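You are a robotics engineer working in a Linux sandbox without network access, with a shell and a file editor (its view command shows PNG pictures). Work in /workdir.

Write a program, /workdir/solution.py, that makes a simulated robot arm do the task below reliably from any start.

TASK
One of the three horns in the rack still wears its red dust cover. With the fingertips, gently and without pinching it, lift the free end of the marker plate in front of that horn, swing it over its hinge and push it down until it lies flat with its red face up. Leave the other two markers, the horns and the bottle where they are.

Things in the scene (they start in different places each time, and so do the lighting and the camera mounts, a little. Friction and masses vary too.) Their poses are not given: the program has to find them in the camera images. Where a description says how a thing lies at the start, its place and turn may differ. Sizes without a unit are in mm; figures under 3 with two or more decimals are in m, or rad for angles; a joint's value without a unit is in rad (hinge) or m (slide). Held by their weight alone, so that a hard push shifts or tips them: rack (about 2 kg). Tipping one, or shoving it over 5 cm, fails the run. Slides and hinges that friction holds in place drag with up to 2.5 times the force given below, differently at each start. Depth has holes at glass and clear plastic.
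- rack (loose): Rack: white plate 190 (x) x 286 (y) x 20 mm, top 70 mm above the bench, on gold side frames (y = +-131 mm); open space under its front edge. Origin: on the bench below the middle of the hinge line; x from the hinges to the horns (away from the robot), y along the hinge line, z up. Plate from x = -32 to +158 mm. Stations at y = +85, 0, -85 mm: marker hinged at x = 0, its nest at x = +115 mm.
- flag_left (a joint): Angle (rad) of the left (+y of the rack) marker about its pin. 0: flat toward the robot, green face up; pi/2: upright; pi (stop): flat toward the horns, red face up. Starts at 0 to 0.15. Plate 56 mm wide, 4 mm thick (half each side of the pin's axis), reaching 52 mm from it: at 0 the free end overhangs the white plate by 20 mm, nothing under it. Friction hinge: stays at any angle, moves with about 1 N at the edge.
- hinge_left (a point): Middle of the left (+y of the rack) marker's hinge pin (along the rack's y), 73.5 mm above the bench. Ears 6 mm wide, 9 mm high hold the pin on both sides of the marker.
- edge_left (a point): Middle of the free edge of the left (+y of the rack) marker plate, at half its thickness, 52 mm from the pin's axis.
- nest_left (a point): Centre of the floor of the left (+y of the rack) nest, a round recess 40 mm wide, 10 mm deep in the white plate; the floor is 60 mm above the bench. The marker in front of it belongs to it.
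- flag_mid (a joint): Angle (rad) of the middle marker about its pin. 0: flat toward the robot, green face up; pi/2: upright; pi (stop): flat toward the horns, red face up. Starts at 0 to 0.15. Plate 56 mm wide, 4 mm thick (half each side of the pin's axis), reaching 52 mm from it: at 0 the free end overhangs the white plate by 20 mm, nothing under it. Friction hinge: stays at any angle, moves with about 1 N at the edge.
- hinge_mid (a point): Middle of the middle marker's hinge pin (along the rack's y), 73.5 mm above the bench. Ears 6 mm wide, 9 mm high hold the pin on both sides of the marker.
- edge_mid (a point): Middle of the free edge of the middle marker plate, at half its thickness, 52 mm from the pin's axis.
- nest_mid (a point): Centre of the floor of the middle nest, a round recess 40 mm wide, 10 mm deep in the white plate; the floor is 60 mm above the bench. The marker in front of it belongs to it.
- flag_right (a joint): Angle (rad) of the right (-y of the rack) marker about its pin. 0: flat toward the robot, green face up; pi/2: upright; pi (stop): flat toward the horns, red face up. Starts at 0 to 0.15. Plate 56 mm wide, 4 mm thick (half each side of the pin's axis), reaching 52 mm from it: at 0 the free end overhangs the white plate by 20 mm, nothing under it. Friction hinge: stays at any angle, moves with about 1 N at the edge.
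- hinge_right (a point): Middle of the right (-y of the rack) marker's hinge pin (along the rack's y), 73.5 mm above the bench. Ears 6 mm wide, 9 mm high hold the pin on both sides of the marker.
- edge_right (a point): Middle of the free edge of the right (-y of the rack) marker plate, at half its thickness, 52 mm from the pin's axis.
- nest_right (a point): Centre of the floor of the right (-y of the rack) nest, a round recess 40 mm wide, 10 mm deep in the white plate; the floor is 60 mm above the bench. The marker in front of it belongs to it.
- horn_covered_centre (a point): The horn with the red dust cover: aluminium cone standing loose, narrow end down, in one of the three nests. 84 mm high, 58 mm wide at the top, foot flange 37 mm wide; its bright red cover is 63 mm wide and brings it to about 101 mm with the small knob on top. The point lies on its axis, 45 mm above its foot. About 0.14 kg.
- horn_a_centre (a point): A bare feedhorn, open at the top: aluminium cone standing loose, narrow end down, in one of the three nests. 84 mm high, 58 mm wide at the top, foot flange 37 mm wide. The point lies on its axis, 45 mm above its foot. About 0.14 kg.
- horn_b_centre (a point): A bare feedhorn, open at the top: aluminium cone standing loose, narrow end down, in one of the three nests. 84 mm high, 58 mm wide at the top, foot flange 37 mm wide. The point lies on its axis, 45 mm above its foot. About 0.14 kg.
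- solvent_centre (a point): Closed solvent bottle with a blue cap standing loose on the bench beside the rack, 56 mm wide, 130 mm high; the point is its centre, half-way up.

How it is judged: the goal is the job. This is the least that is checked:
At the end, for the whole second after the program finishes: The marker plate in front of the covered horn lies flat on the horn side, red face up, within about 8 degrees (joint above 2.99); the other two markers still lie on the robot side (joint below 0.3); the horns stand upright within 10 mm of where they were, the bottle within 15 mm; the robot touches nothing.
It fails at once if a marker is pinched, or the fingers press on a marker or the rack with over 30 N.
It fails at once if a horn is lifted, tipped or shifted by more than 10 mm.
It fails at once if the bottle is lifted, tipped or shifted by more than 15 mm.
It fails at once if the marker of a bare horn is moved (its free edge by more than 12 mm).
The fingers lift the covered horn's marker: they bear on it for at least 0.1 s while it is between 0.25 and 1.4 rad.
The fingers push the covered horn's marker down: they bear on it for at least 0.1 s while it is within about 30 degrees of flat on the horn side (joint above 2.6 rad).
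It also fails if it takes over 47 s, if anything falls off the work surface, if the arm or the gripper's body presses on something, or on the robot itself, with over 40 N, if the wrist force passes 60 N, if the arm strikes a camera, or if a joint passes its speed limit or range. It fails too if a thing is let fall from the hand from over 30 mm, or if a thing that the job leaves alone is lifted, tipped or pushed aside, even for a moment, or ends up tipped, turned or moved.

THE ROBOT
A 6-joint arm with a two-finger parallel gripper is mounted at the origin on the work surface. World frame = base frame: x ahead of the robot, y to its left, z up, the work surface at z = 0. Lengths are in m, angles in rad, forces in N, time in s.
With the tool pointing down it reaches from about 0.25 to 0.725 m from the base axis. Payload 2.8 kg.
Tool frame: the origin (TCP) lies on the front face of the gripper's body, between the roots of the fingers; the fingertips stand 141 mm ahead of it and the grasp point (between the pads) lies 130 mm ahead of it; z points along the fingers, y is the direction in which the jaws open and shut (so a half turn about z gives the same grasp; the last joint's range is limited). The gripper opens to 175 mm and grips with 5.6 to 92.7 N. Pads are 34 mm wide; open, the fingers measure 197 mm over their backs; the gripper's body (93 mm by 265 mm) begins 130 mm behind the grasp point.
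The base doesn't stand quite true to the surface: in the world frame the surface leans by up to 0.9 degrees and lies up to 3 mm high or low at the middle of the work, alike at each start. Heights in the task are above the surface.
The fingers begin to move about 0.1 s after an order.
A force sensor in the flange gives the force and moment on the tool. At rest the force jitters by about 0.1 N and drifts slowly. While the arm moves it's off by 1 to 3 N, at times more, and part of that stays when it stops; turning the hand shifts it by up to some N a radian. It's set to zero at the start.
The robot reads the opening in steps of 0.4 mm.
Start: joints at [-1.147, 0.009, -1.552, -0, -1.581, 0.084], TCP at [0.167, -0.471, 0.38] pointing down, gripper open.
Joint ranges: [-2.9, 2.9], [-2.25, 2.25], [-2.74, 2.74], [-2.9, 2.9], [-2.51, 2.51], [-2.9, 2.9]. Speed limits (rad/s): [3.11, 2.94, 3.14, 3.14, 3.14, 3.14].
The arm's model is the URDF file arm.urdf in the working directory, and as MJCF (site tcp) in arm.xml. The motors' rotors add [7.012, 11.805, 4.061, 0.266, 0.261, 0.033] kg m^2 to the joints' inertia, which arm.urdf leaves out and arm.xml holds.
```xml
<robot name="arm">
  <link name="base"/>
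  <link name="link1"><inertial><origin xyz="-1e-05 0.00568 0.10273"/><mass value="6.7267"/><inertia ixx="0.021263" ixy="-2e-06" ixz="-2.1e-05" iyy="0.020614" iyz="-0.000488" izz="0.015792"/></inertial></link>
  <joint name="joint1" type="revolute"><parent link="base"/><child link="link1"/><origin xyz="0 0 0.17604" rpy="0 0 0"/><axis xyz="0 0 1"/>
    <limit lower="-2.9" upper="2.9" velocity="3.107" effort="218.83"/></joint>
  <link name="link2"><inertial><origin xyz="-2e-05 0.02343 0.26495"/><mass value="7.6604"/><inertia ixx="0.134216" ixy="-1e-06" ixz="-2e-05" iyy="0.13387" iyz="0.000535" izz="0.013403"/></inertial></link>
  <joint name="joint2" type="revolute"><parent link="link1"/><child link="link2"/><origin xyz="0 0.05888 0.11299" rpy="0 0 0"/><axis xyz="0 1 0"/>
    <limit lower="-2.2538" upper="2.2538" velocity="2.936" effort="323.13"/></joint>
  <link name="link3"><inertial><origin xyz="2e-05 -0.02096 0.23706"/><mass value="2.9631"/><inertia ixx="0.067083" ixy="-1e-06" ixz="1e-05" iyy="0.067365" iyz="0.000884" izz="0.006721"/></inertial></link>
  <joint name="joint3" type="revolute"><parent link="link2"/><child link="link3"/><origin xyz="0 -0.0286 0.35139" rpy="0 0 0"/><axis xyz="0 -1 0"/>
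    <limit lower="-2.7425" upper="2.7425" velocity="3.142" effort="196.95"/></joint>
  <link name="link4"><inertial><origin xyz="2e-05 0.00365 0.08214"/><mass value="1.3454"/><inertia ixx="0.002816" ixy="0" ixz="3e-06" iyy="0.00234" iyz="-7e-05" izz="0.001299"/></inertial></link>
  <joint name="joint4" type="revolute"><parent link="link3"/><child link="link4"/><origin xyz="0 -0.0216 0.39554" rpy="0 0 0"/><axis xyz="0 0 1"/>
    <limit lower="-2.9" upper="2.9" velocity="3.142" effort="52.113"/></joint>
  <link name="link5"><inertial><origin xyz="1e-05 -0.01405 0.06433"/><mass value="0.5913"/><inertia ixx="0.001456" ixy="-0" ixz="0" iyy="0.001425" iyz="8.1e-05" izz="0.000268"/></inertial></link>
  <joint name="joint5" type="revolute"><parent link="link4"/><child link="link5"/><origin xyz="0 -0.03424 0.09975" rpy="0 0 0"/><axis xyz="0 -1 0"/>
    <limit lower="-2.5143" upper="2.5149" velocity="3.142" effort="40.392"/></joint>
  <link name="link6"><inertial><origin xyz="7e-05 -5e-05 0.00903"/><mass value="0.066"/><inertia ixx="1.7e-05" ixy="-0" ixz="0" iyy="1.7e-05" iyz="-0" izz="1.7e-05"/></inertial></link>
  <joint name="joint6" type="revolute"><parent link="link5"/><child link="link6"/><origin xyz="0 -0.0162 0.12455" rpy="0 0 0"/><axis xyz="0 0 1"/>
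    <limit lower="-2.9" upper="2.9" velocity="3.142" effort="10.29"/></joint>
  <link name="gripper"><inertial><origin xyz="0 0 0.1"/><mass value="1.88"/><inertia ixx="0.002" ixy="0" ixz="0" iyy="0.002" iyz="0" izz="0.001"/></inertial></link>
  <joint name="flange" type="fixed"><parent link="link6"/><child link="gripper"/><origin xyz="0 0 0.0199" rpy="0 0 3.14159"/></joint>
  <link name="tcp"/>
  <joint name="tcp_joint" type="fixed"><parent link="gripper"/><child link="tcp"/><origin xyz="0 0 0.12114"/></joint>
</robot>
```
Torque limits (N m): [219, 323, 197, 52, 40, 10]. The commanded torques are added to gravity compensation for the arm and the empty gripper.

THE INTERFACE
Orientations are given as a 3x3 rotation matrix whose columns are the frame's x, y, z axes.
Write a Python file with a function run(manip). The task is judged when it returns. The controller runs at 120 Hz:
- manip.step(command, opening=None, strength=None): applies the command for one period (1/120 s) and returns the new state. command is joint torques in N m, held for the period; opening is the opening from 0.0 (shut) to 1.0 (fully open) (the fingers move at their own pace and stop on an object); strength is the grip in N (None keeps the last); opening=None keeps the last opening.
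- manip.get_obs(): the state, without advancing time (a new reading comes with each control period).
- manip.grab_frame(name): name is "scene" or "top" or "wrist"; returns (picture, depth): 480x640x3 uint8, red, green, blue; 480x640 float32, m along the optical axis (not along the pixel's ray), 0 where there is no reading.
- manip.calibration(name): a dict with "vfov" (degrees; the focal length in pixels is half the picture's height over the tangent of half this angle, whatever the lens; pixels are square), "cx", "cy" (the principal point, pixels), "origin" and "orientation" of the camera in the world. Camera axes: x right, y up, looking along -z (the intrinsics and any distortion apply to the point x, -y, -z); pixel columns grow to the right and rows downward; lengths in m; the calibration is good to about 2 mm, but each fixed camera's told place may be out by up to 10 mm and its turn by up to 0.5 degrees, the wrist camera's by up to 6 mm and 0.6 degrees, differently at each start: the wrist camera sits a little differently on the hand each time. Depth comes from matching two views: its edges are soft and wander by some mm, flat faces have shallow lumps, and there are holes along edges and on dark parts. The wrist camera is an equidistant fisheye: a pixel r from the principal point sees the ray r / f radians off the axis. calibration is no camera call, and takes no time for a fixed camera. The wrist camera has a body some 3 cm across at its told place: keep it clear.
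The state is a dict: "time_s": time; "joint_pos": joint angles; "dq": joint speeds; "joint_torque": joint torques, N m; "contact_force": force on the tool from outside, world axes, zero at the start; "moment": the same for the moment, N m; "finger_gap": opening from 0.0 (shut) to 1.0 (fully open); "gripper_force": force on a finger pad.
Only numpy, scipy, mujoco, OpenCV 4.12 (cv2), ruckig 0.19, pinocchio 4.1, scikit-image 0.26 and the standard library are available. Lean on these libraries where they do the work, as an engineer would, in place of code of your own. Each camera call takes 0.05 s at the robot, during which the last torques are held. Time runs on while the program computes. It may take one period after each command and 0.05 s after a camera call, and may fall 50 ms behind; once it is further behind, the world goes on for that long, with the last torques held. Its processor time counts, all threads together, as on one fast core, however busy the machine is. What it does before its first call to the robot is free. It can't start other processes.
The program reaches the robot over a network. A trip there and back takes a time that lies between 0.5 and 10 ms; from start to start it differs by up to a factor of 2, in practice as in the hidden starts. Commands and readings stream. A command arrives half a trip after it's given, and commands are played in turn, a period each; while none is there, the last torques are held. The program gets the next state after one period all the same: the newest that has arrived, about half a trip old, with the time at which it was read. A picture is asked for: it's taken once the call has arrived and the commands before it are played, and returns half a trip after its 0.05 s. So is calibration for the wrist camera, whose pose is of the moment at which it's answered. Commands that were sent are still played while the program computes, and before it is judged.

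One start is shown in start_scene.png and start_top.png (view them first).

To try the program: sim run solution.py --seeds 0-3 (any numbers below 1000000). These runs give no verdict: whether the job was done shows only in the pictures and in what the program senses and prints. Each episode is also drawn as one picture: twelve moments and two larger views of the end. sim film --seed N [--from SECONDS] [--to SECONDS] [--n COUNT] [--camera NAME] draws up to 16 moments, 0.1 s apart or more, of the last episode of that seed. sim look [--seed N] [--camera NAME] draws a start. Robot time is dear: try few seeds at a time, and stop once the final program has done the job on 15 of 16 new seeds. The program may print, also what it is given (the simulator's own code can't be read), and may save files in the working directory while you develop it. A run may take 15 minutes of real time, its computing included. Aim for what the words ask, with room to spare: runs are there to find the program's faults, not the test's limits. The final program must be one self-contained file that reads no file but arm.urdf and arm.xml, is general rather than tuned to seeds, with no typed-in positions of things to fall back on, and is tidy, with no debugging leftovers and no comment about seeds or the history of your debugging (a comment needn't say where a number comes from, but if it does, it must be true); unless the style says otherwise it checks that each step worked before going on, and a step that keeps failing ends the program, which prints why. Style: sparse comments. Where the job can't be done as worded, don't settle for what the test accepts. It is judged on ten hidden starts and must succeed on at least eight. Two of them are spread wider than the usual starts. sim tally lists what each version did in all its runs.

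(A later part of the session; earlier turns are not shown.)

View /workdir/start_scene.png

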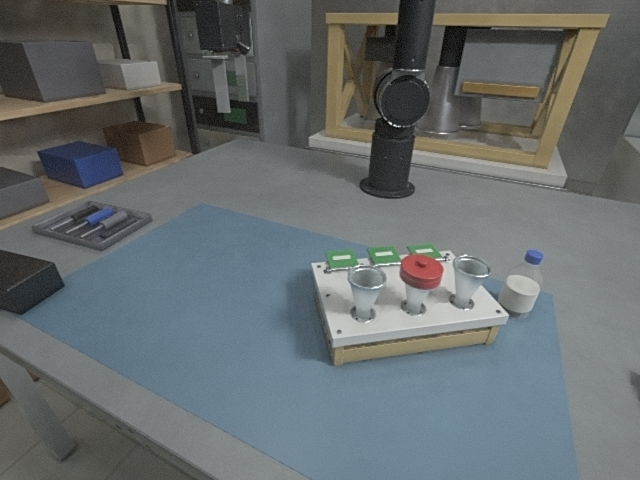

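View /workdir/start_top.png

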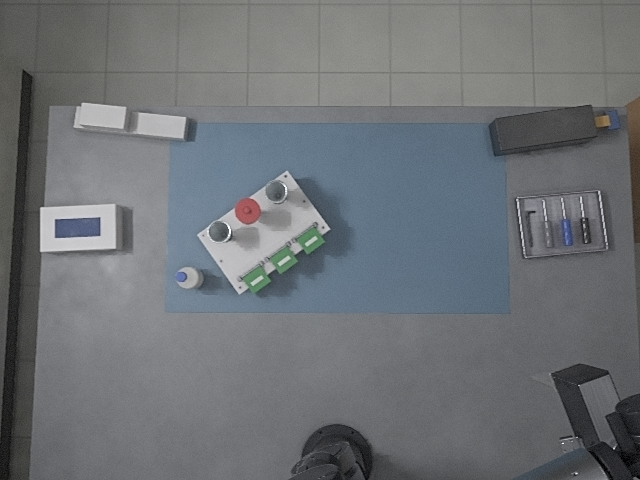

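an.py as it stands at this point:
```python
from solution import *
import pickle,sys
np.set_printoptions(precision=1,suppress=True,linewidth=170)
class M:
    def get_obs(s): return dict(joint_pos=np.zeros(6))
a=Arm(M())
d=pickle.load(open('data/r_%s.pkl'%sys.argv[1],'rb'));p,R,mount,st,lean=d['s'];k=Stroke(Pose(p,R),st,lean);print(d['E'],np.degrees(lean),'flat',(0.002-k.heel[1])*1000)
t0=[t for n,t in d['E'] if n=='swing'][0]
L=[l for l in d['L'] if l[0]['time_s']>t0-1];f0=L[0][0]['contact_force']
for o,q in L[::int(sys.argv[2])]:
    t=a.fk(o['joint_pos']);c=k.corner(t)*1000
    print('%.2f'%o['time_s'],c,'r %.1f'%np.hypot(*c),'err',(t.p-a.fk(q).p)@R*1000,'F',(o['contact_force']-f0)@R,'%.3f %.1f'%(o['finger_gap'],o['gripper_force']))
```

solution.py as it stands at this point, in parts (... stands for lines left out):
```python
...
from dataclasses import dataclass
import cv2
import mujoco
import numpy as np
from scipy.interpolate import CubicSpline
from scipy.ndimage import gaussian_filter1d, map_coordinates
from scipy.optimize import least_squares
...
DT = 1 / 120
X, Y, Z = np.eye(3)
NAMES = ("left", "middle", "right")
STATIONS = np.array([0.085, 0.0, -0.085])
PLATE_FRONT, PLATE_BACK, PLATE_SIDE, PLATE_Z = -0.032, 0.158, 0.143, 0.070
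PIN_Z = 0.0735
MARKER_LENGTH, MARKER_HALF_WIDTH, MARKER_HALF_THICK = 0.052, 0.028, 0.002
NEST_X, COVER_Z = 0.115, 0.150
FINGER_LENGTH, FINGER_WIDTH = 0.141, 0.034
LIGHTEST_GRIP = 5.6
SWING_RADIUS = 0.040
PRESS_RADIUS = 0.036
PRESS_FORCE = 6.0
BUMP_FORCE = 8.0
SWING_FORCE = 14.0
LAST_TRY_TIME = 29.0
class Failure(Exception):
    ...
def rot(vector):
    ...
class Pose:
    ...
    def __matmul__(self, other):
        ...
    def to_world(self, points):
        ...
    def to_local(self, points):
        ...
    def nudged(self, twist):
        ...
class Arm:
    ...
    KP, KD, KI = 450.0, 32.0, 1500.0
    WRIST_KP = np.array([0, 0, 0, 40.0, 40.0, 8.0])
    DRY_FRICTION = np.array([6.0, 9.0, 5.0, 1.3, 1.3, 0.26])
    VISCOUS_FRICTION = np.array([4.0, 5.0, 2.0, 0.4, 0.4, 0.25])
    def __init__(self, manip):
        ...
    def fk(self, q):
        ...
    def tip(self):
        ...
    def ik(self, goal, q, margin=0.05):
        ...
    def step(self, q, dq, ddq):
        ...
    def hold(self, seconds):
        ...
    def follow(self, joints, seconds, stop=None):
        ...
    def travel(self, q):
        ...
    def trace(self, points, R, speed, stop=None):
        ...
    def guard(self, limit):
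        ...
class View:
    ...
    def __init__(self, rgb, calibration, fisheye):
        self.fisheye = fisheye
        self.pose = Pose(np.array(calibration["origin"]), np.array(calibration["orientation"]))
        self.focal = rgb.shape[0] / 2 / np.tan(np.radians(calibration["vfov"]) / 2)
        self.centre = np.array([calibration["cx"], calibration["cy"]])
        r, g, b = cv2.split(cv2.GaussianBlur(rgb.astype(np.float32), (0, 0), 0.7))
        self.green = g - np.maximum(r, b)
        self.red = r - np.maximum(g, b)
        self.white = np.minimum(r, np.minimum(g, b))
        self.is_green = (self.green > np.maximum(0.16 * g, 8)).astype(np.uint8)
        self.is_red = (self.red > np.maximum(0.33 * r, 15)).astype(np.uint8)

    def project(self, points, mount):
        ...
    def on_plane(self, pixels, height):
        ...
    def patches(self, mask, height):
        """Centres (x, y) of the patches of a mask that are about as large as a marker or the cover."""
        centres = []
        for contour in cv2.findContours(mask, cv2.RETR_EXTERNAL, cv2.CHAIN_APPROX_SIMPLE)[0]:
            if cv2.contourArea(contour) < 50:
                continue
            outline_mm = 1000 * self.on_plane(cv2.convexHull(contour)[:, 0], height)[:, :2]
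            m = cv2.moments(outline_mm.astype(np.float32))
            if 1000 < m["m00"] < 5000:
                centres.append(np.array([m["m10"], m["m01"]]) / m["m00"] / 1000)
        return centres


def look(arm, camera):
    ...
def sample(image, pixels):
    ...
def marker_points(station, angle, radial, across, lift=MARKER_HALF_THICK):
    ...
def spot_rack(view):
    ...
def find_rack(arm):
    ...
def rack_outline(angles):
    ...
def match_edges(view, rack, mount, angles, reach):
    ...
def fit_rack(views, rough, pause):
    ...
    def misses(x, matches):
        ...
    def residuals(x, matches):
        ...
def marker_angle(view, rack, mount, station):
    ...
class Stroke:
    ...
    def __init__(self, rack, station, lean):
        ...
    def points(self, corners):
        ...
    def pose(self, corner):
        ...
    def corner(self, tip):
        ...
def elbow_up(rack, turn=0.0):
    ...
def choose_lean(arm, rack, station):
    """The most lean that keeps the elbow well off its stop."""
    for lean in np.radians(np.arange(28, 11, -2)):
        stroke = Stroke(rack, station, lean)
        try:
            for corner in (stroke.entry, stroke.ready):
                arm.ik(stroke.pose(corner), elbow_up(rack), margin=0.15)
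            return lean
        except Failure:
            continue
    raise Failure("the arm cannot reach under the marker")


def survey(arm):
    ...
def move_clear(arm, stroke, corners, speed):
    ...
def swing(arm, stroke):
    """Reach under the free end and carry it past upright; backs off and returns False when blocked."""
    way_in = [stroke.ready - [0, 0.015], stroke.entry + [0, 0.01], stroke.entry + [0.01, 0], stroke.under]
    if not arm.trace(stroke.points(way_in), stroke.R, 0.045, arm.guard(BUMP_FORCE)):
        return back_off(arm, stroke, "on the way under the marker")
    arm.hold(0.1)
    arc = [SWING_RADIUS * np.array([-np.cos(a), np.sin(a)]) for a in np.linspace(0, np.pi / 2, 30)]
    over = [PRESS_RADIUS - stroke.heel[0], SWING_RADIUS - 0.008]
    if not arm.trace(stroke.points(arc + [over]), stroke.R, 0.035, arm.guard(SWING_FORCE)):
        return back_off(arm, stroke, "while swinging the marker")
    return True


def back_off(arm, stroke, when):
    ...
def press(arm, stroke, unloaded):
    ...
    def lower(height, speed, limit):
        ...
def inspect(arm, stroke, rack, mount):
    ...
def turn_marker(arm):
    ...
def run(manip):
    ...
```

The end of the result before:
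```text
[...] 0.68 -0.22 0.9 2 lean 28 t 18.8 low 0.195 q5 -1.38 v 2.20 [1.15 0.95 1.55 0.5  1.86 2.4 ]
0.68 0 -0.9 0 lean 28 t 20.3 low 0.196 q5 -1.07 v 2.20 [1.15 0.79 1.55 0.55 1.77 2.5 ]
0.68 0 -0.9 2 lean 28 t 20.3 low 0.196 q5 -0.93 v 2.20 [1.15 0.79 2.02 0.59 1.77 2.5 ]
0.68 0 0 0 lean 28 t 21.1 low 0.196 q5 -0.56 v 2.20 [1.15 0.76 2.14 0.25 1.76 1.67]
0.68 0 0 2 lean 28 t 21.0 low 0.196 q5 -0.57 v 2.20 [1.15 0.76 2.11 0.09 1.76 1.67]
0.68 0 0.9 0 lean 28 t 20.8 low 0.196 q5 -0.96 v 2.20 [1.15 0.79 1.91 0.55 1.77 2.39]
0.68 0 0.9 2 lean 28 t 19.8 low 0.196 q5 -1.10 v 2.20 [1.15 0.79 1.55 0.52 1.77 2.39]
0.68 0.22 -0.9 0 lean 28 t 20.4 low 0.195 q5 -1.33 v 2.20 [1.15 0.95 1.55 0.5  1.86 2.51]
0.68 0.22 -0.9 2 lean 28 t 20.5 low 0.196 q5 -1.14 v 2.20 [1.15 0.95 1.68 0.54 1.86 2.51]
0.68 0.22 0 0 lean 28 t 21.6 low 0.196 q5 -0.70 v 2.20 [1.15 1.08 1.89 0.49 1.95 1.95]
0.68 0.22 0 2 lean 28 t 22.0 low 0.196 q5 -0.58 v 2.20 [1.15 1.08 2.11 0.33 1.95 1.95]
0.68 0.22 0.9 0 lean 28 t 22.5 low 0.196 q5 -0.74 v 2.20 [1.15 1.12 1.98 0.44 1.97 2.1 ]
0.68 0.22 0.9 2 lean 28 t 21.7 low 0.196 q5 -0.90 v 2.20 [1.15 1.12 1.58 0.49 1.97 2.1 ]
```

```bash
cd /workdir; python - <<'E'
s=open('solution.py').read()
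s=s.replace("(self.green > np.maximum(0.16 * g, 8)).astype(np.uint8)","((self.green > 0) & (g - (r + b) / 2 > np.maximum(0.15 * g, 8))).astype(np.uint8)")
s=s.replace("        centres = []\n","        centres = []\n        mask = cv2.morphologyEx(mask, cv2.MORPH_CLOSE, np.ones((3, 3), np.uint8))\n")
open('solution.py','w').write(s)
E
head -10 t4.py > t5.py; python t5.py
cat > t6.py <<'E'
from solution import *
import pickle,sys
d=pickle.load(open('data/r_%s.pkl'%sys.argv[1],'rb'));I=[]
for a in d['F'][:5]+[(d['sc'],d['F'][0][1],False)]:
    v=View(*a);im=a[0][...,::-1]//2;im[v.is_green>0]=(0,255,0);im[v.is_red>0]=(0,0,255);I.append(im)
cv2.imwrite('m.png',np.vstack([np.hstack(I[:3]),np.hstack(I[3:])]))
E
python t6.py 507_-125
```

View /workdir/m.png

```text
[1, 1, 1] []
[0.5, 0.5, 0.5] []
[1.5, 1.5, 1.5] []
[1.12, 1, 0.88] []
[0.88, 1, 1.12] ['/workdir/pics/look_13.png', '/workdir/pics/look_17.png', '/workdir/pics/look_19.png', '/workdir/pics/look_21.png', '/workdir/pics/look_23.png', '/workdir/pics/look_33.png', '/workdir/pics/look_34.png', 'start_top.png']
[1, 1.1, 1] []
[1, 0.9, 1] ['/workdir/pics/look_13.png', '/workdir/pics/look_18.png', '/workdir/pics/look_19.png', '/workdir/pics/look_23.png', '/workdir/pics/look_32.png', '/workdir/pics/look_33.png', 'start_top.png']
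[(array([0.61, 0.02, 0.  ]), 0), (array([0.63, 0.01, 0.  ]), 0)]
[(array([0.49, 0.01, 0.  ]), 2), (array([0.49, 0.03, 0.  ]), 2)]
[(array([ 0.52, -0.12,  0.  ]), 1), (array([ 0.51, -0.11,  0.  ]), 1)]
[(array([ 0.55, -0.  ,  0.  ]), 1), (array([ 0.53, -0.01,  0.  ]), 1)]
```

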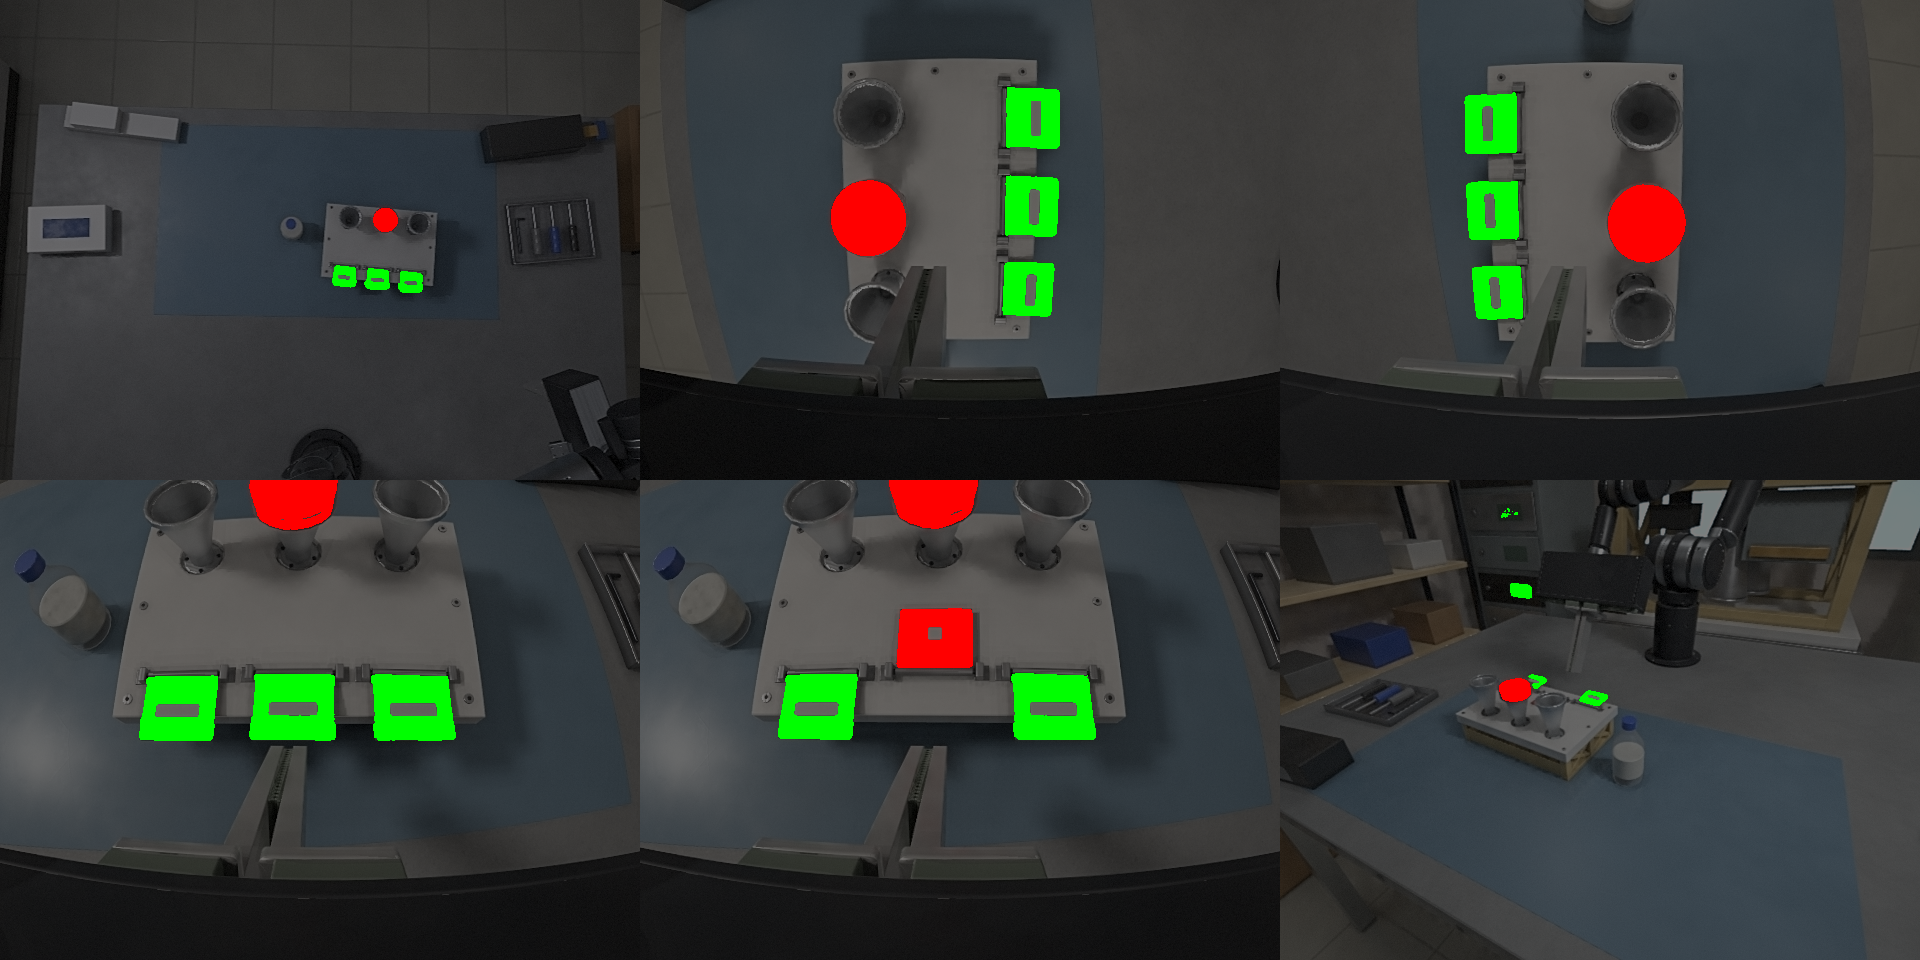

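```bash
cd /workdir; python - <<'E'
s=open('solution.py').read()
s=s.replace("        self.green = g - np","""        if not fisheye:
            # The fixed cameras see mostly grey bench and floor, which gives the white balance.
            r, b = (c * np.median((g[::8, ::8] + 1) / (c[::8, ::8] + 1)) for c in (r, b))
        self.green = g - np""")
open('solution.py','w').write(s)
E
python t5.py
cat solution.py tail.py > dev.py; for s in 34 15 19; do sim run dev.py --seeds $s; done
sed 's/np.arange(28, 11, -2)/np.arange(12, 11, -2)/' dev.py > dev_lean.py; sim run dev_lean.py --seeds 35 | tee out.txt;  python an.py $(grep -oP 'tag \K\S+' out.txt) 20
sed 's/arm.guard(SWING_FORCE)/(lambda: arm.obs["time_s"]<18 and stroke.corner(arm.tip())[0]>-.025)/' dev.py > dev_retry.py; sim run dev_retry.py --seeds 11
```

```text
[1, 1, 1] []
[0.5, 0.5, 0.5] []
[1.5, 1.5, 1.5] []
[1.12, 1, 0.88] []
[0.88, 1, 1.12] []
[1, 1.1, 1] []
[1, 0.9, 1] []
[(array([0.61, 0.02, 0.  ]), 0), (array([0.63, 0.01, 0.  ]), 0)]
[(array([0.49, 0.01, 0.  ]), 2), (array([0.49, 0.03, 0.  ]), 2)]
[(array([ 0.52, -0.12,  0.  ]), 1), (array([ 0.51, -0.11,  0.  ]), 1)]
[(array([ 0.55, -0.  ,  0.  ]), 1), (array([ 0.53, -0.01,  0.  ]), 1)]
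seed 34: ran (23.19 s)
  peaks (forces smoothed over 0.04 s; joint_speed as a share of its limit): {'wrist_N': 6.98, 'joint_speed': 0.7}
  printed:
    The middle horn is covered.
    Marker angles seen: [0.   3.14 0.02] rad; stop felt: True.
    Done: the marker lies flat, red face up.
    tag 461_117
seed 34 drawn, picture: /workdir/pics/film_8_34.png
1 run
seed 15: ran (22.48 s, 0.06 s of it while the program computed)
  peaks (forces smoothed over 0.04 s; joint_speed as a share of its limit): {'wrist_N': 9.14, 'joint_speed': 0.7}
  printed:
    The middle horn is covered.
    Marker angles seen: [0.   3.14 0.07] rad; stop felt: True.
    Done: the marker lies flat, red face up.
    tag 563_126
seed 15 drawn, picture: /workdir/pics/film_9_15.png
1 run
seed 19: ran (22.71 s)
  peaks (forces smoothed over 0.04 s; joint_speed as a share of its limit): {'wrist_N': 9.09, 'joint_speed': 0.7}
  printed:
    The left horn is covered.
    Marker angles seen: [3.14 0.1  0.05] rad; stop felt: True.
    Done: the marker lies flat, red face up.
    tag 535_161
seed 19 drawn, picture: /workdir/pics/film_10_19.png
1 run
seed 35: ran (23.97 s)
  peaks (forces smoothed over 0.04 s; joint_speed as a share of its limit): {'wrist_N': 7.46, 'joint_speed': 0.7}
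  printed:
    The left horn is covered.
    Marker angles seen: [3.12 0.17 0.  ] rad; stop felt: True.
    Done: the marker lies flat, red face up.
    tag 488_49
seed 35 drawn, picture: /workdir/pics/film_11_35.png
1 run
[('survey', 0.0), ('swing', 8.975), ('press', 16.525), ('inspect', 19.75)] 12.000000000000002 flat 9.068997487803816
7.98 [-63.4  85.8] r 106.7 err [-0.1  0.1 -0.1] F [0. 0. 0.] 0.002 0.0
8.15 [-62.9  51.3] r 81.2 err [ 0.1 -0.2 -0. ] F [ 0.9 -0.3 -2.1] 0.002 0.0
8.32 [-62.8  34.8] r 71.8 err [0.  0.2 0.1] F [ 0.3  0.6 -3.3] 0.002 0.0
8.48 [-62.8  34. ] r 71.4 err [0.1 0.2 0.2] F [ 0.2  0.6 -1.4] 0.002 0.0
8.72 [-62.8  34. ] r 71.4 err [0.1 0.2 0.2] F [ 0.1  0.6 -1.3] 0.002 0.0
8.88 [-62.8  34. ] r 71.4 err [0.1 0.2 0.2] F [ 0.   0.4 -1.4] 0.002 0.0
9.05 [-62.8  34. ] r 71.4 err [0.1 0.2 0.2] F [ 0.3  0.4 -0.6] 0.002 0.0
9.22 [-62.8  32. ] r 70.5 err [-0.  -0.8 -0.6] F [ 0.2  0.2 -1.3] 0.002 0.0
9.38 [-61.9  29.3] r 68.5 err [ 0.7 -1.5  0.3] F [ 0.3  0.6 -0.6] 0.002 0.0
9.55 [-61.5  22.7] r 65.6 err [ 0.6 -1.2  0.4] F [ 0.5  0.5 -0.3] 0.002 0.0
9.72 [-61.6  12.8] r 62.9 err [ 0.5 -0.9  0.3] F [ 0.5  0.3 -1.3] 0.002 0.0
9.88 [-61.7   0.4] r 61.7 err [ 0.3 -0.6  0.1] F [-0.2  0.7 -1.1] 0.002 0.0
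10.05 [-62.  -13.4] r 63.4 err [ 0.  -0.2  0. ] F [ 1.5  0.1 -1.4] 0.002 0.0
10.22 [-62.2 -27.5] r 68.0 err [-0.2  0.3 -0.1] F [ 1.   0.  -1.2] 0.002 0.0
10.38 [-61.6 -40.2] r 73.6 err [-0.6  0.9 -0.2] F [-0.5  0.4 -1.8] 0.002 0.0
10.55 [-54.4 -48.2] r 72.7 err [-0.5  0.6 -0.4] F [-0.3  0.5 -1.9] 0.002 0.0
10.72 [-47.2 -50.2] r 68.9 err [-0.2  0.5 -0.2] F [ 0.2  0.7 -1.5] 0.002 0.0
10.88 [-42.4 -50.2] r 65.7 err [-0.2  0.2 -0.1] F [ 0.2  0.4 -1.9] 0.002 0.0
11.05 [-41.1 -50.4] r 65.1 err [-0.9  0.1 -0.4] F [-3.5  0.9 -0.3] 0.002 1.9
11.22 [-41.1 -50.5] r 65.1 err [-1.1  0.1 -0.5] F [-2.5  1.  -0.2] 0.002 1.5
11.38 [-41.1 -50.5] r 65.1 err [-1.1  0.1 -0.5] F [-2.7  0.8 -0.2] 0.002 1.5
11.55 [-41.  -50.5] r 65.0 err [-1.1  0.1 -0.6] F [-3.7  0.7 -1.1] 0.002 2.0
11.72 [-40.3 -49.8] r 64.1 err [-0.3  0.2 -0.6] F [-3.3  0.5 -3.1] 0.002 1.9
11.88 [-39.7 -47.9] r 62.2 err [ 0.3  0.3 -0. ] F [-2.6  1.4 -3.2] 0.002 1.8
12.05 [-39.6 -45.4] r 60.2 err [0.5 0.2 0.3] F [-1.9  1.2 -3.6] 0.002 1.6
12.22 [-39.2 -42.1] r 57.5 err [0.8 0.2 0.4] F [-1.8  1.1 -3.7] 0.002 1.1
12.38 [-38.9 -37.8] r 54.2 err [ 1.1 -0.   0.5] F [-0.1  0.7 -3.4] 0.002 0.6
12.55 [-39.2 -32.7] r 51.0 err [ 0.8 -0.4  0.4] F [-0.5  0.4 -3.1] 0.002 0.6
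12.72 [-39.4 -26.4] r 47.4 err [ 0.7 -0.8  0.3] F [ 0.   0.3 -2.9] 0.002 0.6
12.88 [-39.4 -19.1] r 43.8 err [ 0.6 -1.   0.3] F [-0.1 -0.3 -3. ] 0.002 0.6
13.05 [-39.7 -11. ] r 41.2 err [ 0.3 -0.5  0.1] F [-1.   0.2 -3.6] 0.002 0.6
13.22 [-39.9  -2. ] r 39.9 err [ 0.1 -0.2  0.1] F [-0.8  0.7 -3.5] 0.002 0.6
13.38 [-39.1   7.7] r 39.8 err [ 0.1 -0.2  0. ] F [-1.1  0.7 -3.7] 0.002 0.6
13.55 [-35.9  17.5] r 39.9 err [ 0.  -0.1  0.1] F [-0.3  0.2 -3.7] 0.002 0.6
13.72 [-30.1  26.3] r 40.0 err [-0.1  0.1  0. ] F [-0.7  0.3 -2.8] 0.002 0.6
13.88 [-22.   33.3] r 39.9 err [-0.1  0.1 -0. ] F [-0.6  0.  -3.3] 0.002 0.6
14.05 [-12.1  38. ] r 39.9 err [-0.   0.1 -0. ] F [-0.8 -0.  -2.7] 0.002 0.7
14.22 [-2.1 39.9] r 40.0 err [-0.6 -0.1  0.1] F [-1.9  1.1 -0.1] 0.002 1.0
14.38 [ 8.6 39.2] r 40.1 err [-0.2 -0.3  0.2] F [-1.3  0.2 -0.7] 0.002 0.9
14.55 [17.6 37.4] r 41.3 err [-1.1 -0.4 -0.4] F [-2.6  0.  -3. ] 0.002 0.9
14.72 [27.5 36.6] r 45.7 err [-0.5 -0.4 -0.2] F [-1.7  0.7 -2.3] 0.002 0.8
14.88 [36.4 35.8] r 51.1 err [-0.  -0.4  0.1] F [-1.1  0.3 -1.8] 0.002 0.7
15.05 [44.8 35.3] r 57.1 err [ 0.8 -0.4  0.4] F [-0.8 -0.  -0.8] 0.002 0.5
15.22 [51.  34.4] r 61.5 err [ 0.4 -0.3  0.2] F [-0.6 -0.1 -0.6] 0.002 0.5
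15.38 [56.3 33.6] r 65.6 err [ 0.1 -0.4  0.1] F [-1.3  0.7 -0.9] 0.002 0.5
15.55 [60.6 33.1] r 69.0 err [-0.1 -0.4  0.1] F [-0.5  0.3 -0.5] 0.002 0.5
15.72 [63.7 32.5] r 71.6 err [-0.4 -0.5 -0. ] F [-1.1  0.2 -1.2] 0.002 0.5
15.88 [66.  32.3] r 73.5 err [-0.6 -0.5 -0. ] F [-0.8  0.2 -0.4] 0.002 0.5
16.05 [67.5 32.1] r 74.7 err [-0.6 -0.5 -0. ] F [-0.9  0.2 -0.7] 0.002 0.5
16.22 [68.2 31.9] r 75.3 err [-0.7 -0.5 -0.1] F [-1.1  0.4 -1.2] 0.002 0.5
16.38 [68.5 31.9] r 75.6 err [-0.7 -0.5 -0.1] F [-0.8  0.1 -0.9] 0.002 0.5
16.55 [68.6 31.9] r 75.7 err [-0.6 -0.4 -0.1] F [-1.1 -0.2 -1.1] 0.002 0.5
16.72 [70.3 31.8] r 77.1 err [1.  0.1 0.2] F [-0.5  0.6 -0.4] 0.002 0.5
16.88 [71.4 30.7] r 77.7 err [2.2 0.3 0.9] F [ 0.1 -0.9 -0. ] 0.002 0.7
17.05 [72.1 27.3] r 77.1 err [2.9 0.6 1. ] F [2.  0.4 0.8] 0.002 0.9
17.22 [70.9 22.2] r 74.3 err [1.7 0.3 0.5] F [1.8 0.3 0.2] 0.002 0.8
17.38 [70.  17.3] r 72.1 err [0.8 0.1 0.2] F [2.3 0.2 0.3] 0.002 0.7
17.55 [69.8 13.8] r 71.2 err [0.6 0.2 0.2] F [ 2.5 -0.8  0.3] 0.002 0.9
17.72 [69.8 12. ] r 70.9 err [0.6 0.2 0.4] F [ 2.3 -0.1  0.1] 0.002 0.9
17.88 [69.8 11.8] r 70.8 err [0.5 0.2 0.8] F [2.1 0.5 0.3] 0.002 0.9
18.05 [69.8 11.8] r 70.8 err [0.5 0.2 0.8] F [1.8 0.5 0.5] 0.002 0.9
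18.22 [69.6 11.5] r 70.5 err [0.3 0.1 0.5] F [1.9 0.7 0.5] 0.002 0.9
18.38 [69.  10.7] r 69.8 err [-0.3 -0.  -0. ] F [2.5 0.7 0.9] 0.002 1.0
18.55 [68.6  9.9] r 69.3 err [-0.7 -0.2 -0.2] F [2.2 0.4 1.1] 0.002 1.0
18.72 [68.7  9.1] r 69.3 err [-0.5 -0.1 -0.4] F [ 2.1 -0.1  1.2] 0.002 1.0
18.88 [68.8  8.2] r 69.3 err [-0.5 -0.1 -0.4] F [ 2.1 -1.   0.7] 0.002 1.0
19.05 [68.9  7.4] r 69.3 err [-0.4 -0.  -0.2] F [ 1.2 -1.5  4.4] 0.002 2.9
19.22 [68.9  7.3] r 69.3 err [-0.4 -0.  -0.1] F [ 0.8 -1.9  6.3] 0.002 3.6
19.38 [68.9  8.4] r 69.4 err [-0.3  0.1 -1.4] F [ 0.8 -0.1 -3.4] 0.002 0.0
19.55 [69.  18.2] r 71.4 err [-0.2  0.7 -1. ] F [ 0.1  0.  -1.8] 0.002 0.0
19.72 [69.1 23.3] r 72.9 err [-0.2  0.6 -0.7] F [ 1.   0.7 -1.3] 0.002 0.0
19.88 [69.1 23.5] r 73.0 err [-0.   0.6 -0.9] F [ 1.2  1.  -2.2] 0.002 0.0
20.05 [68.2 27.7] r 73.6 err [-0.1  0.3 -0. ] F [ 0.6  0.7 -3. ] 0.002 0.0
20.22 [66.4 36.4] r 75.7 err [0.1 0.  0.1] F [ 1.   0.2 -1.9] 0.002 0.0
20.38 [62.7 50.8] r 80.7 err [0.  0.3 0.1] F [ 1.9  1.3 -2.5] 0.002 0.0
20.55 [57.7 71. ] r 91.5 err [0.  0.2 0. ] F [ 0.5  0.7 -2.7] 0.002 0.0
20.72 [40.4 81.5] r 91.0 err [-0.8  0.7 -0.5] F [ 0.8  0.2 -2.6] 0.002 0.0
20.88 [13.1 81.9] r 82.9 err [-0.4  1.8 -0.1] F [ 1.1  0.5 -2.3] 0.002 0.0
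21.05 [-14.6  82. ] r 83.2 err [-0.2  0.9 -0. ] F [ 0.1 -0.6 -1.2] 0.002 0.0
21.22 [-39.7  81.4] r 90.6 err [-0.4  0.6  0.6] F [-2.3  0.4  3.8] 0.002 0.0
21.38 [-50.  62.] r 79.7 err [-0.9  0.1 -0.4] F [ 0.4 -1.  -1.2] 0.002 0.0
21.55 [-56.4  47.9] r 74.1 err [-0.5  0.2 -0.1] F [ 0.2  0.4 -1.1] 0.002 0.0
21.72 [-60.5  39.1] r 72.0 err [-0.5  0.5 -0.1] F [ 1.1  0.3 -1.8] 0.002 0.0
21.88 [-62.2  35.3] r 71.5 err [-0.4  0.6 -0.2] F [ 0.7  0.1 -1.5] 0.002 0.0
22.05 [-62.5  34.8] r 71.5 err [-0.5  0.5 -0.2] F [ 0.3  0.2 -1.5] 0.002 0.0
22.22 [-62.5  34.7] r 71.5 err [-0.5  0.5 -0.2] F [ 0.3  0.1 -1.5] 0.002 0.0
22.45 [-62.5  34.8] r 71.5 err [-0.5  0.5 -0.2] F [ 0.5  0.2 -1.5] 0.002 0.0
seed 11: ran (17.2 s, 0.08 s of it while the program computed)
  peaks (forces smoothed over 0.04 s; joint_speed as a share of its limit): {'wrist_N': 5.27, 'joint_speed': 0.7}
  printed:
    The right horn is covered.
    Met resistance while swinging the marker; backing off.
    Stopped: the markers cannot be made out in the wrist picture.
    tag 571_-26
seed 11 drawn, picture: /workdir/pics/film_12_11.png
1 run
```

View /workdir/pics/film_12_11.png

View /workdir/pics/film_10_19.png

```bash
cd /workdir; sed -n '/^class Stroke/,$p' solution.py
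```

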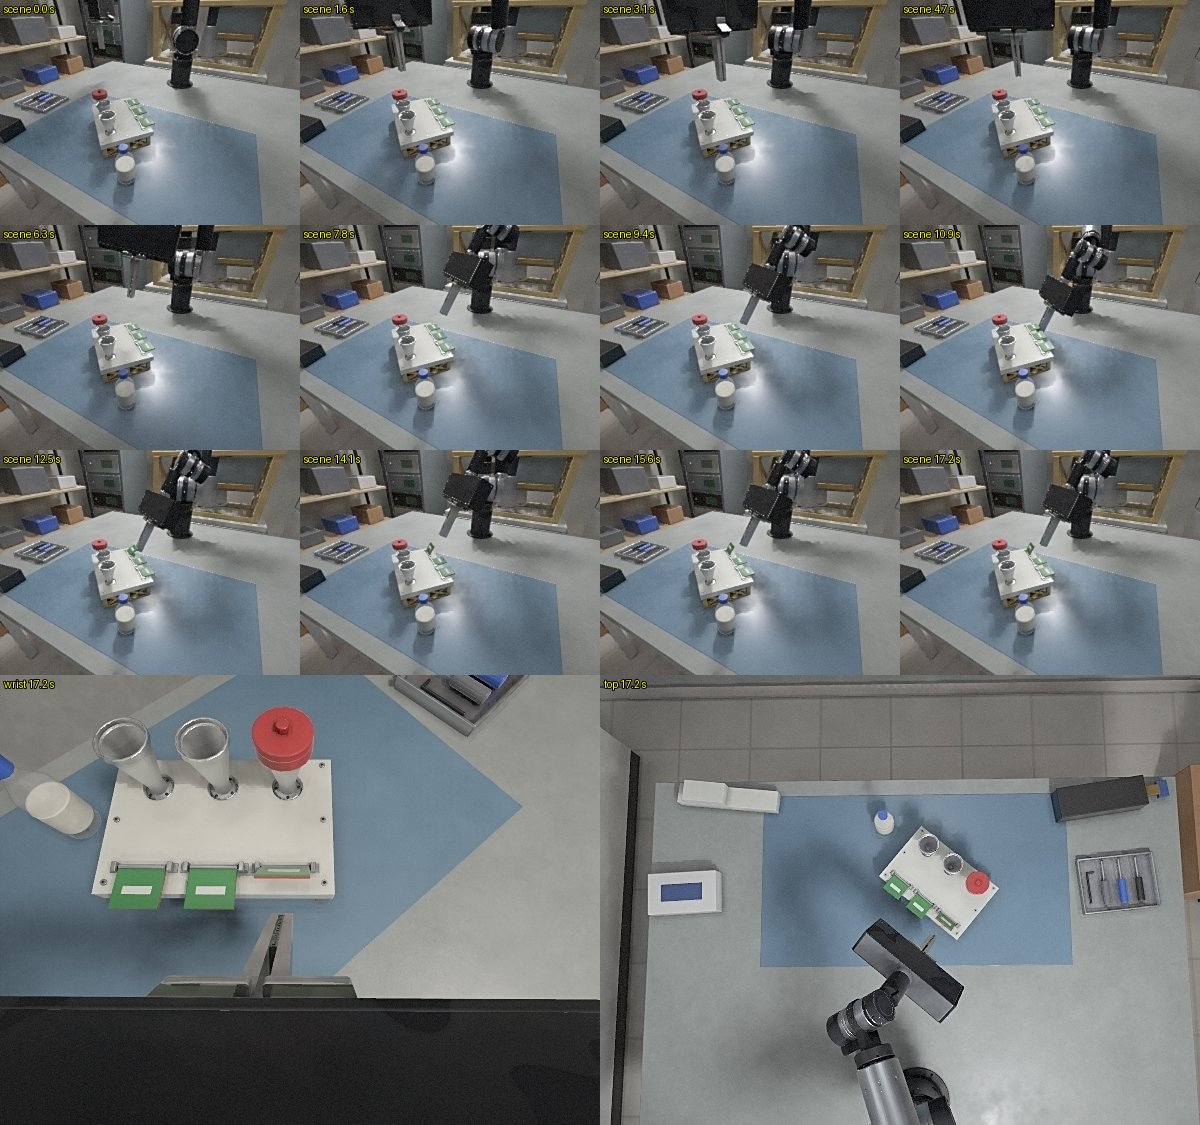

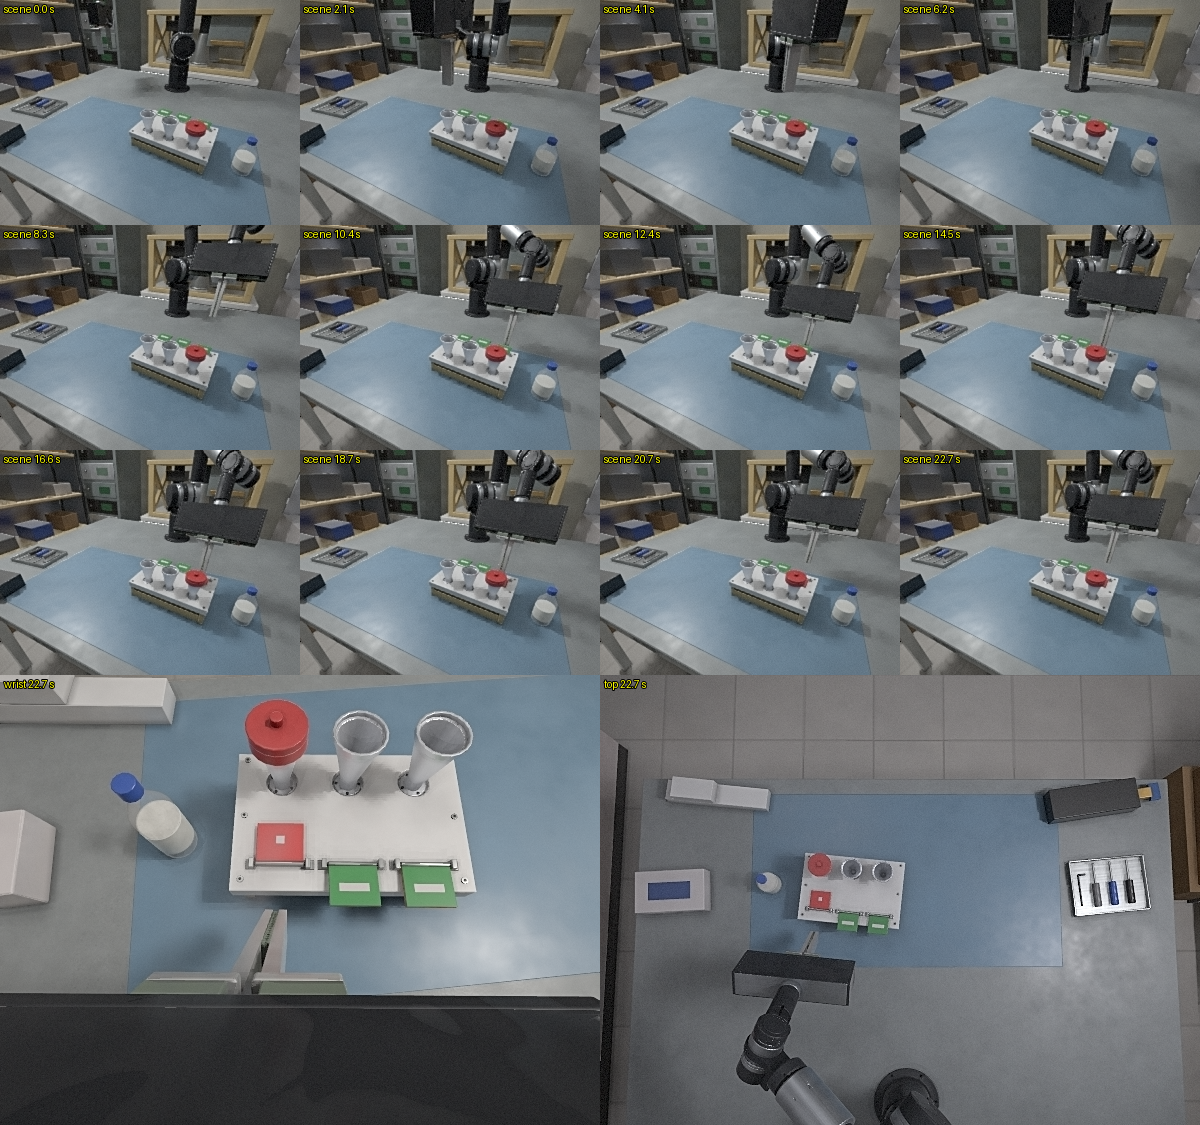

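```text
class Stroke:
    """Hand poses at one station, given by the fingertips' leading corner (x, z) relative to the pin."""

    def __init__(self, rack, station, lean):
        self.pin = rack @ Pose(STATIONS[station] * Y + PIN_Z * Z, np.eye(3))
        self.R = rack.R @ rot(-lean * Y) @ rot(np.pi * X)
        self.heel = -FINGER_WIDTH * np.array([np.cos(lean), np.sin(lean)])
        # Deep enough that the slanted fingers clear the free edge while their corner is under it.
        depth = min((MARKER_LENGTH - SWING_RADIUS + 0.004) / np.tan(lean) + MARKER_HALF_THICK, 0.050)
        self.under = np.array([-SWING_RADIUS, -depth])
        self.entry = np.array([-MARKER_LENGTH - 0.010, -depth])
        self.ready = np.array([self.entry[0], 0.035])
        self.high = np.array([self.entry[0], 0.130])

    def points(self, corners):
        corners = np.array(corners)
        return self.pin.to_world(corners[..., :1] * X + corners[..., 1:] * Z) - self.R[:, 0] * FINGER_WIDTH / 2

    def pose(self, corner):
        return Pose(self.points(corner), self.R)

    def corner(self, tip):
        return self.pin.to_local(tip.to_world(X * FINGER_WIDTH / 2))[::2]


def elbow_up(rack, turn=0.0):
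    """A first guess for the inverse kinematics with the hand over the rack."""
    bearing, yaw = np.arctan2(rack.p[1], rack.p[0]), np.arctan2(rack.R[1, 0], rack.R[0, 0])
    return np.array([bearing, 0.0, -2.0, 0.0, -1.0, bearing - yaw - turn])


def choose_lean(arm, rack, station):
    """The most lean that keeps the elbow well off its stop."""
    for lean in np.radians(np.arange(28, 11, -2)):
        stroke = Stroke(rack, station, lean)
        try:
            for corner in (stroke.entry, stroke.ready):
                arm.ik(stroke.pose(corner), elbow_up(rack), margin=0.15)
            return lean
        except Failure:
            continue
    raise Failure("the arm cannot reach under the marker")


def survey(arm):
    rack, station = find_rack(arm)
    lean = choose_lean(arm, rack, station)
    for height in (0.23, 0.26):
        views = []
        for side in (-1, 1):
            guess = elbow_up(rack, side * np.pi / 2)
            excess = guess[5] - np.clip(guess[5], -2.5, 2.5)
            hand = Pose(np.array([0.05, -0.03 * side, height]), rot((side * np.pi / 2 + excess) * Z) @ rot(np.pi * X))
            arm.travel(arm.ik(rack @ hand, guess))
            views.append(look(arm, "wrist"))
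        sightings = [found for found in map(spot_rack, views) if found]
        if any(seen != station for _, seen in sightings):
            raise Failure("the cameras disagree on which horn is covered")
        if sightings:
            rack = Pose(np.mean([pose.p for pose, _ in sightings], axis=0), sightings[0][0].R)
        stroke = Stroke(rack, station, lean)
        arm.travel(arm.ik(stroke.pose(stroke.high), elbow_up(rack)))
        move_clear(arm, stroke, [stroke.ready], 0.12)
        views.append(look(arm, "wrist"))
        fit = fit_rack(views, rack, lambda: arm.hold(0.05))
        if fit:
            return *fit, station, lean
        move_clear(arm, stroke, [stroke.high], 0.12)
    raise Failure("the rack's outline does not fit the wrist pictures")


def move_clear(arm, stroke, corners, speed):
    if not arm.trace(stroke.points(corners), stroke.R, speed, arm.guard(2 * BUMP_FORCE)):
        raise Failure("the hand met something where the way should be clear")


def swing(arm, stroke):
    """Reach under the free end and carry it past upright; backs off and returns False when blocked."""
    way_in = [stroke.ready - [0, 0.015], stroke.entry + [0, 0.01], stroke.entry + [0.01, 0], stroke.under]
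    if not arm.trace(stroke.points(way_in), stroke.R, 0.045, arm.guard(BUMP_FORCE)):
        return back_off(arm, stroke, "on the way under the marker")
    arm.hold(0.1)
    arc = [SWING_RADIUS * np.array([-np.cos(a), np.sin(a)]) for a in np.linspace(0, np.pi / 2, 30)]
    over = [PRESS_RADIUS - stroke.heel[0], SWING_RADIUS - 0.008]
    if not arm.trace(stroke.points(arc + [over]), stroke.R, 0.035, arm.guard(SWING_FORCE)):
        return back_off(arm, stroke, "while swinging the marker")
    return True


def back_off(arm, stroke, when):
    print(f"Met resistance {when}; backing off.")
    arm.hold(0.1)
    x, z = stroke.corner(arm.tip())
    behind = x - 0.01 if x > 0 else stroke.entry[0]
    arm.trace(stroke.points([[behind, z + 0.005], [behind, MARKER_LENGTH + 0.03]]), stroke.R, 0.07)
    return False


def press(arm, stroke, unloaded):
    """Lower the fingertips' heel until the marker bears on its stop; True if that was felt."""
    x, flat = [PRESS_RADIUS, MARKER_HALF_THICK] - stroke.heel

    def lower(height, speed, limit):
        return arm.trace(stroke.points([x, flat + height]), stroke.R, speed,
                         lambda: arm.force[2] - unloaded[2] > limit)

    free = lower(0.002, 0.015, BUMP_FORCE) and lower(-0.007, 0.0035, PRESS_FORCE)
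    arm.hold(0.15)
    felt_stop = not free and abs(stroke.corner(arm.tip())[1] - flat) < 0.003
    arm.trace(stroke.points([x, flat + 0.015]), stroke.R, 0.04)
    return felt_stop


def inspect(arm, stroke, rack, mount):
    """Draw the hand back over the marker's reach and read the three markers' angles."""
    x, height = stroke.corner(arm.tip())[0], MARKER_LENGTH + 0.03
    move_clear(arm, stroke, [[min(x, 0.055), height], [min(x, -0.04), height], stroke.ready], 0.09)
    for _ in range(3):
        view = look(arm, "wrist")
        angles, overlaps = np.transpose([marker_angle(view, rack, mount, i) for i in range(3)])
        if overlaps.min() > 0.35:
            return angles
    raise Failure("the markers cannot be made out in the wrist picture")


def turn_marker(arm):
    rack, mount, station, lean = survey(arm)
    print(f"The {NAMES[station]} horn is covered.")
    stroke = Stroke(rack, station, lean)
    angle = 0.0
    for _ in range(3):
        unloaded = arm.force.copy()
        if angle > 2.4:
            x = PRESS_RADIUS - stroke.heel[0]
            move_clear(arm, stroke, [[0.03, MARKER_LENGTH + 0.025], [x, 0.055], [x, SWING_RADIUS]], 0.06)
            felt_stop = press(arm, stroke, unloaded)
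        else:
            felt_stop = swing(arm, stroke) and press(arm, stroke, unloaded)
        angles = inspect(arm, stroke, rack, mount)
        angle = angles[station]
        print(f"Marker angles seen: {angles.round(2)} rad; stop felt: {felt_stop}.")
        if np.delete(angles, station).max() > 0.5:
            raise Failure("a bare horn's marker is raised")
        if angle > (2.95 if felt_stop else 3.08):
            return
        if arm.obs["time_s"] > LAST_TRY_TIME:
            break
    raise Failure("the marker does not lie flat")


def run(manip):
    arm = Arm(manip)
    try:
        turn_marker(arm)
        print("Done: the marker lies flat, red face up.")
    except Failure as failure:
        print(f"Stopped: {failure}.")
    arm.hold(0.3)
```

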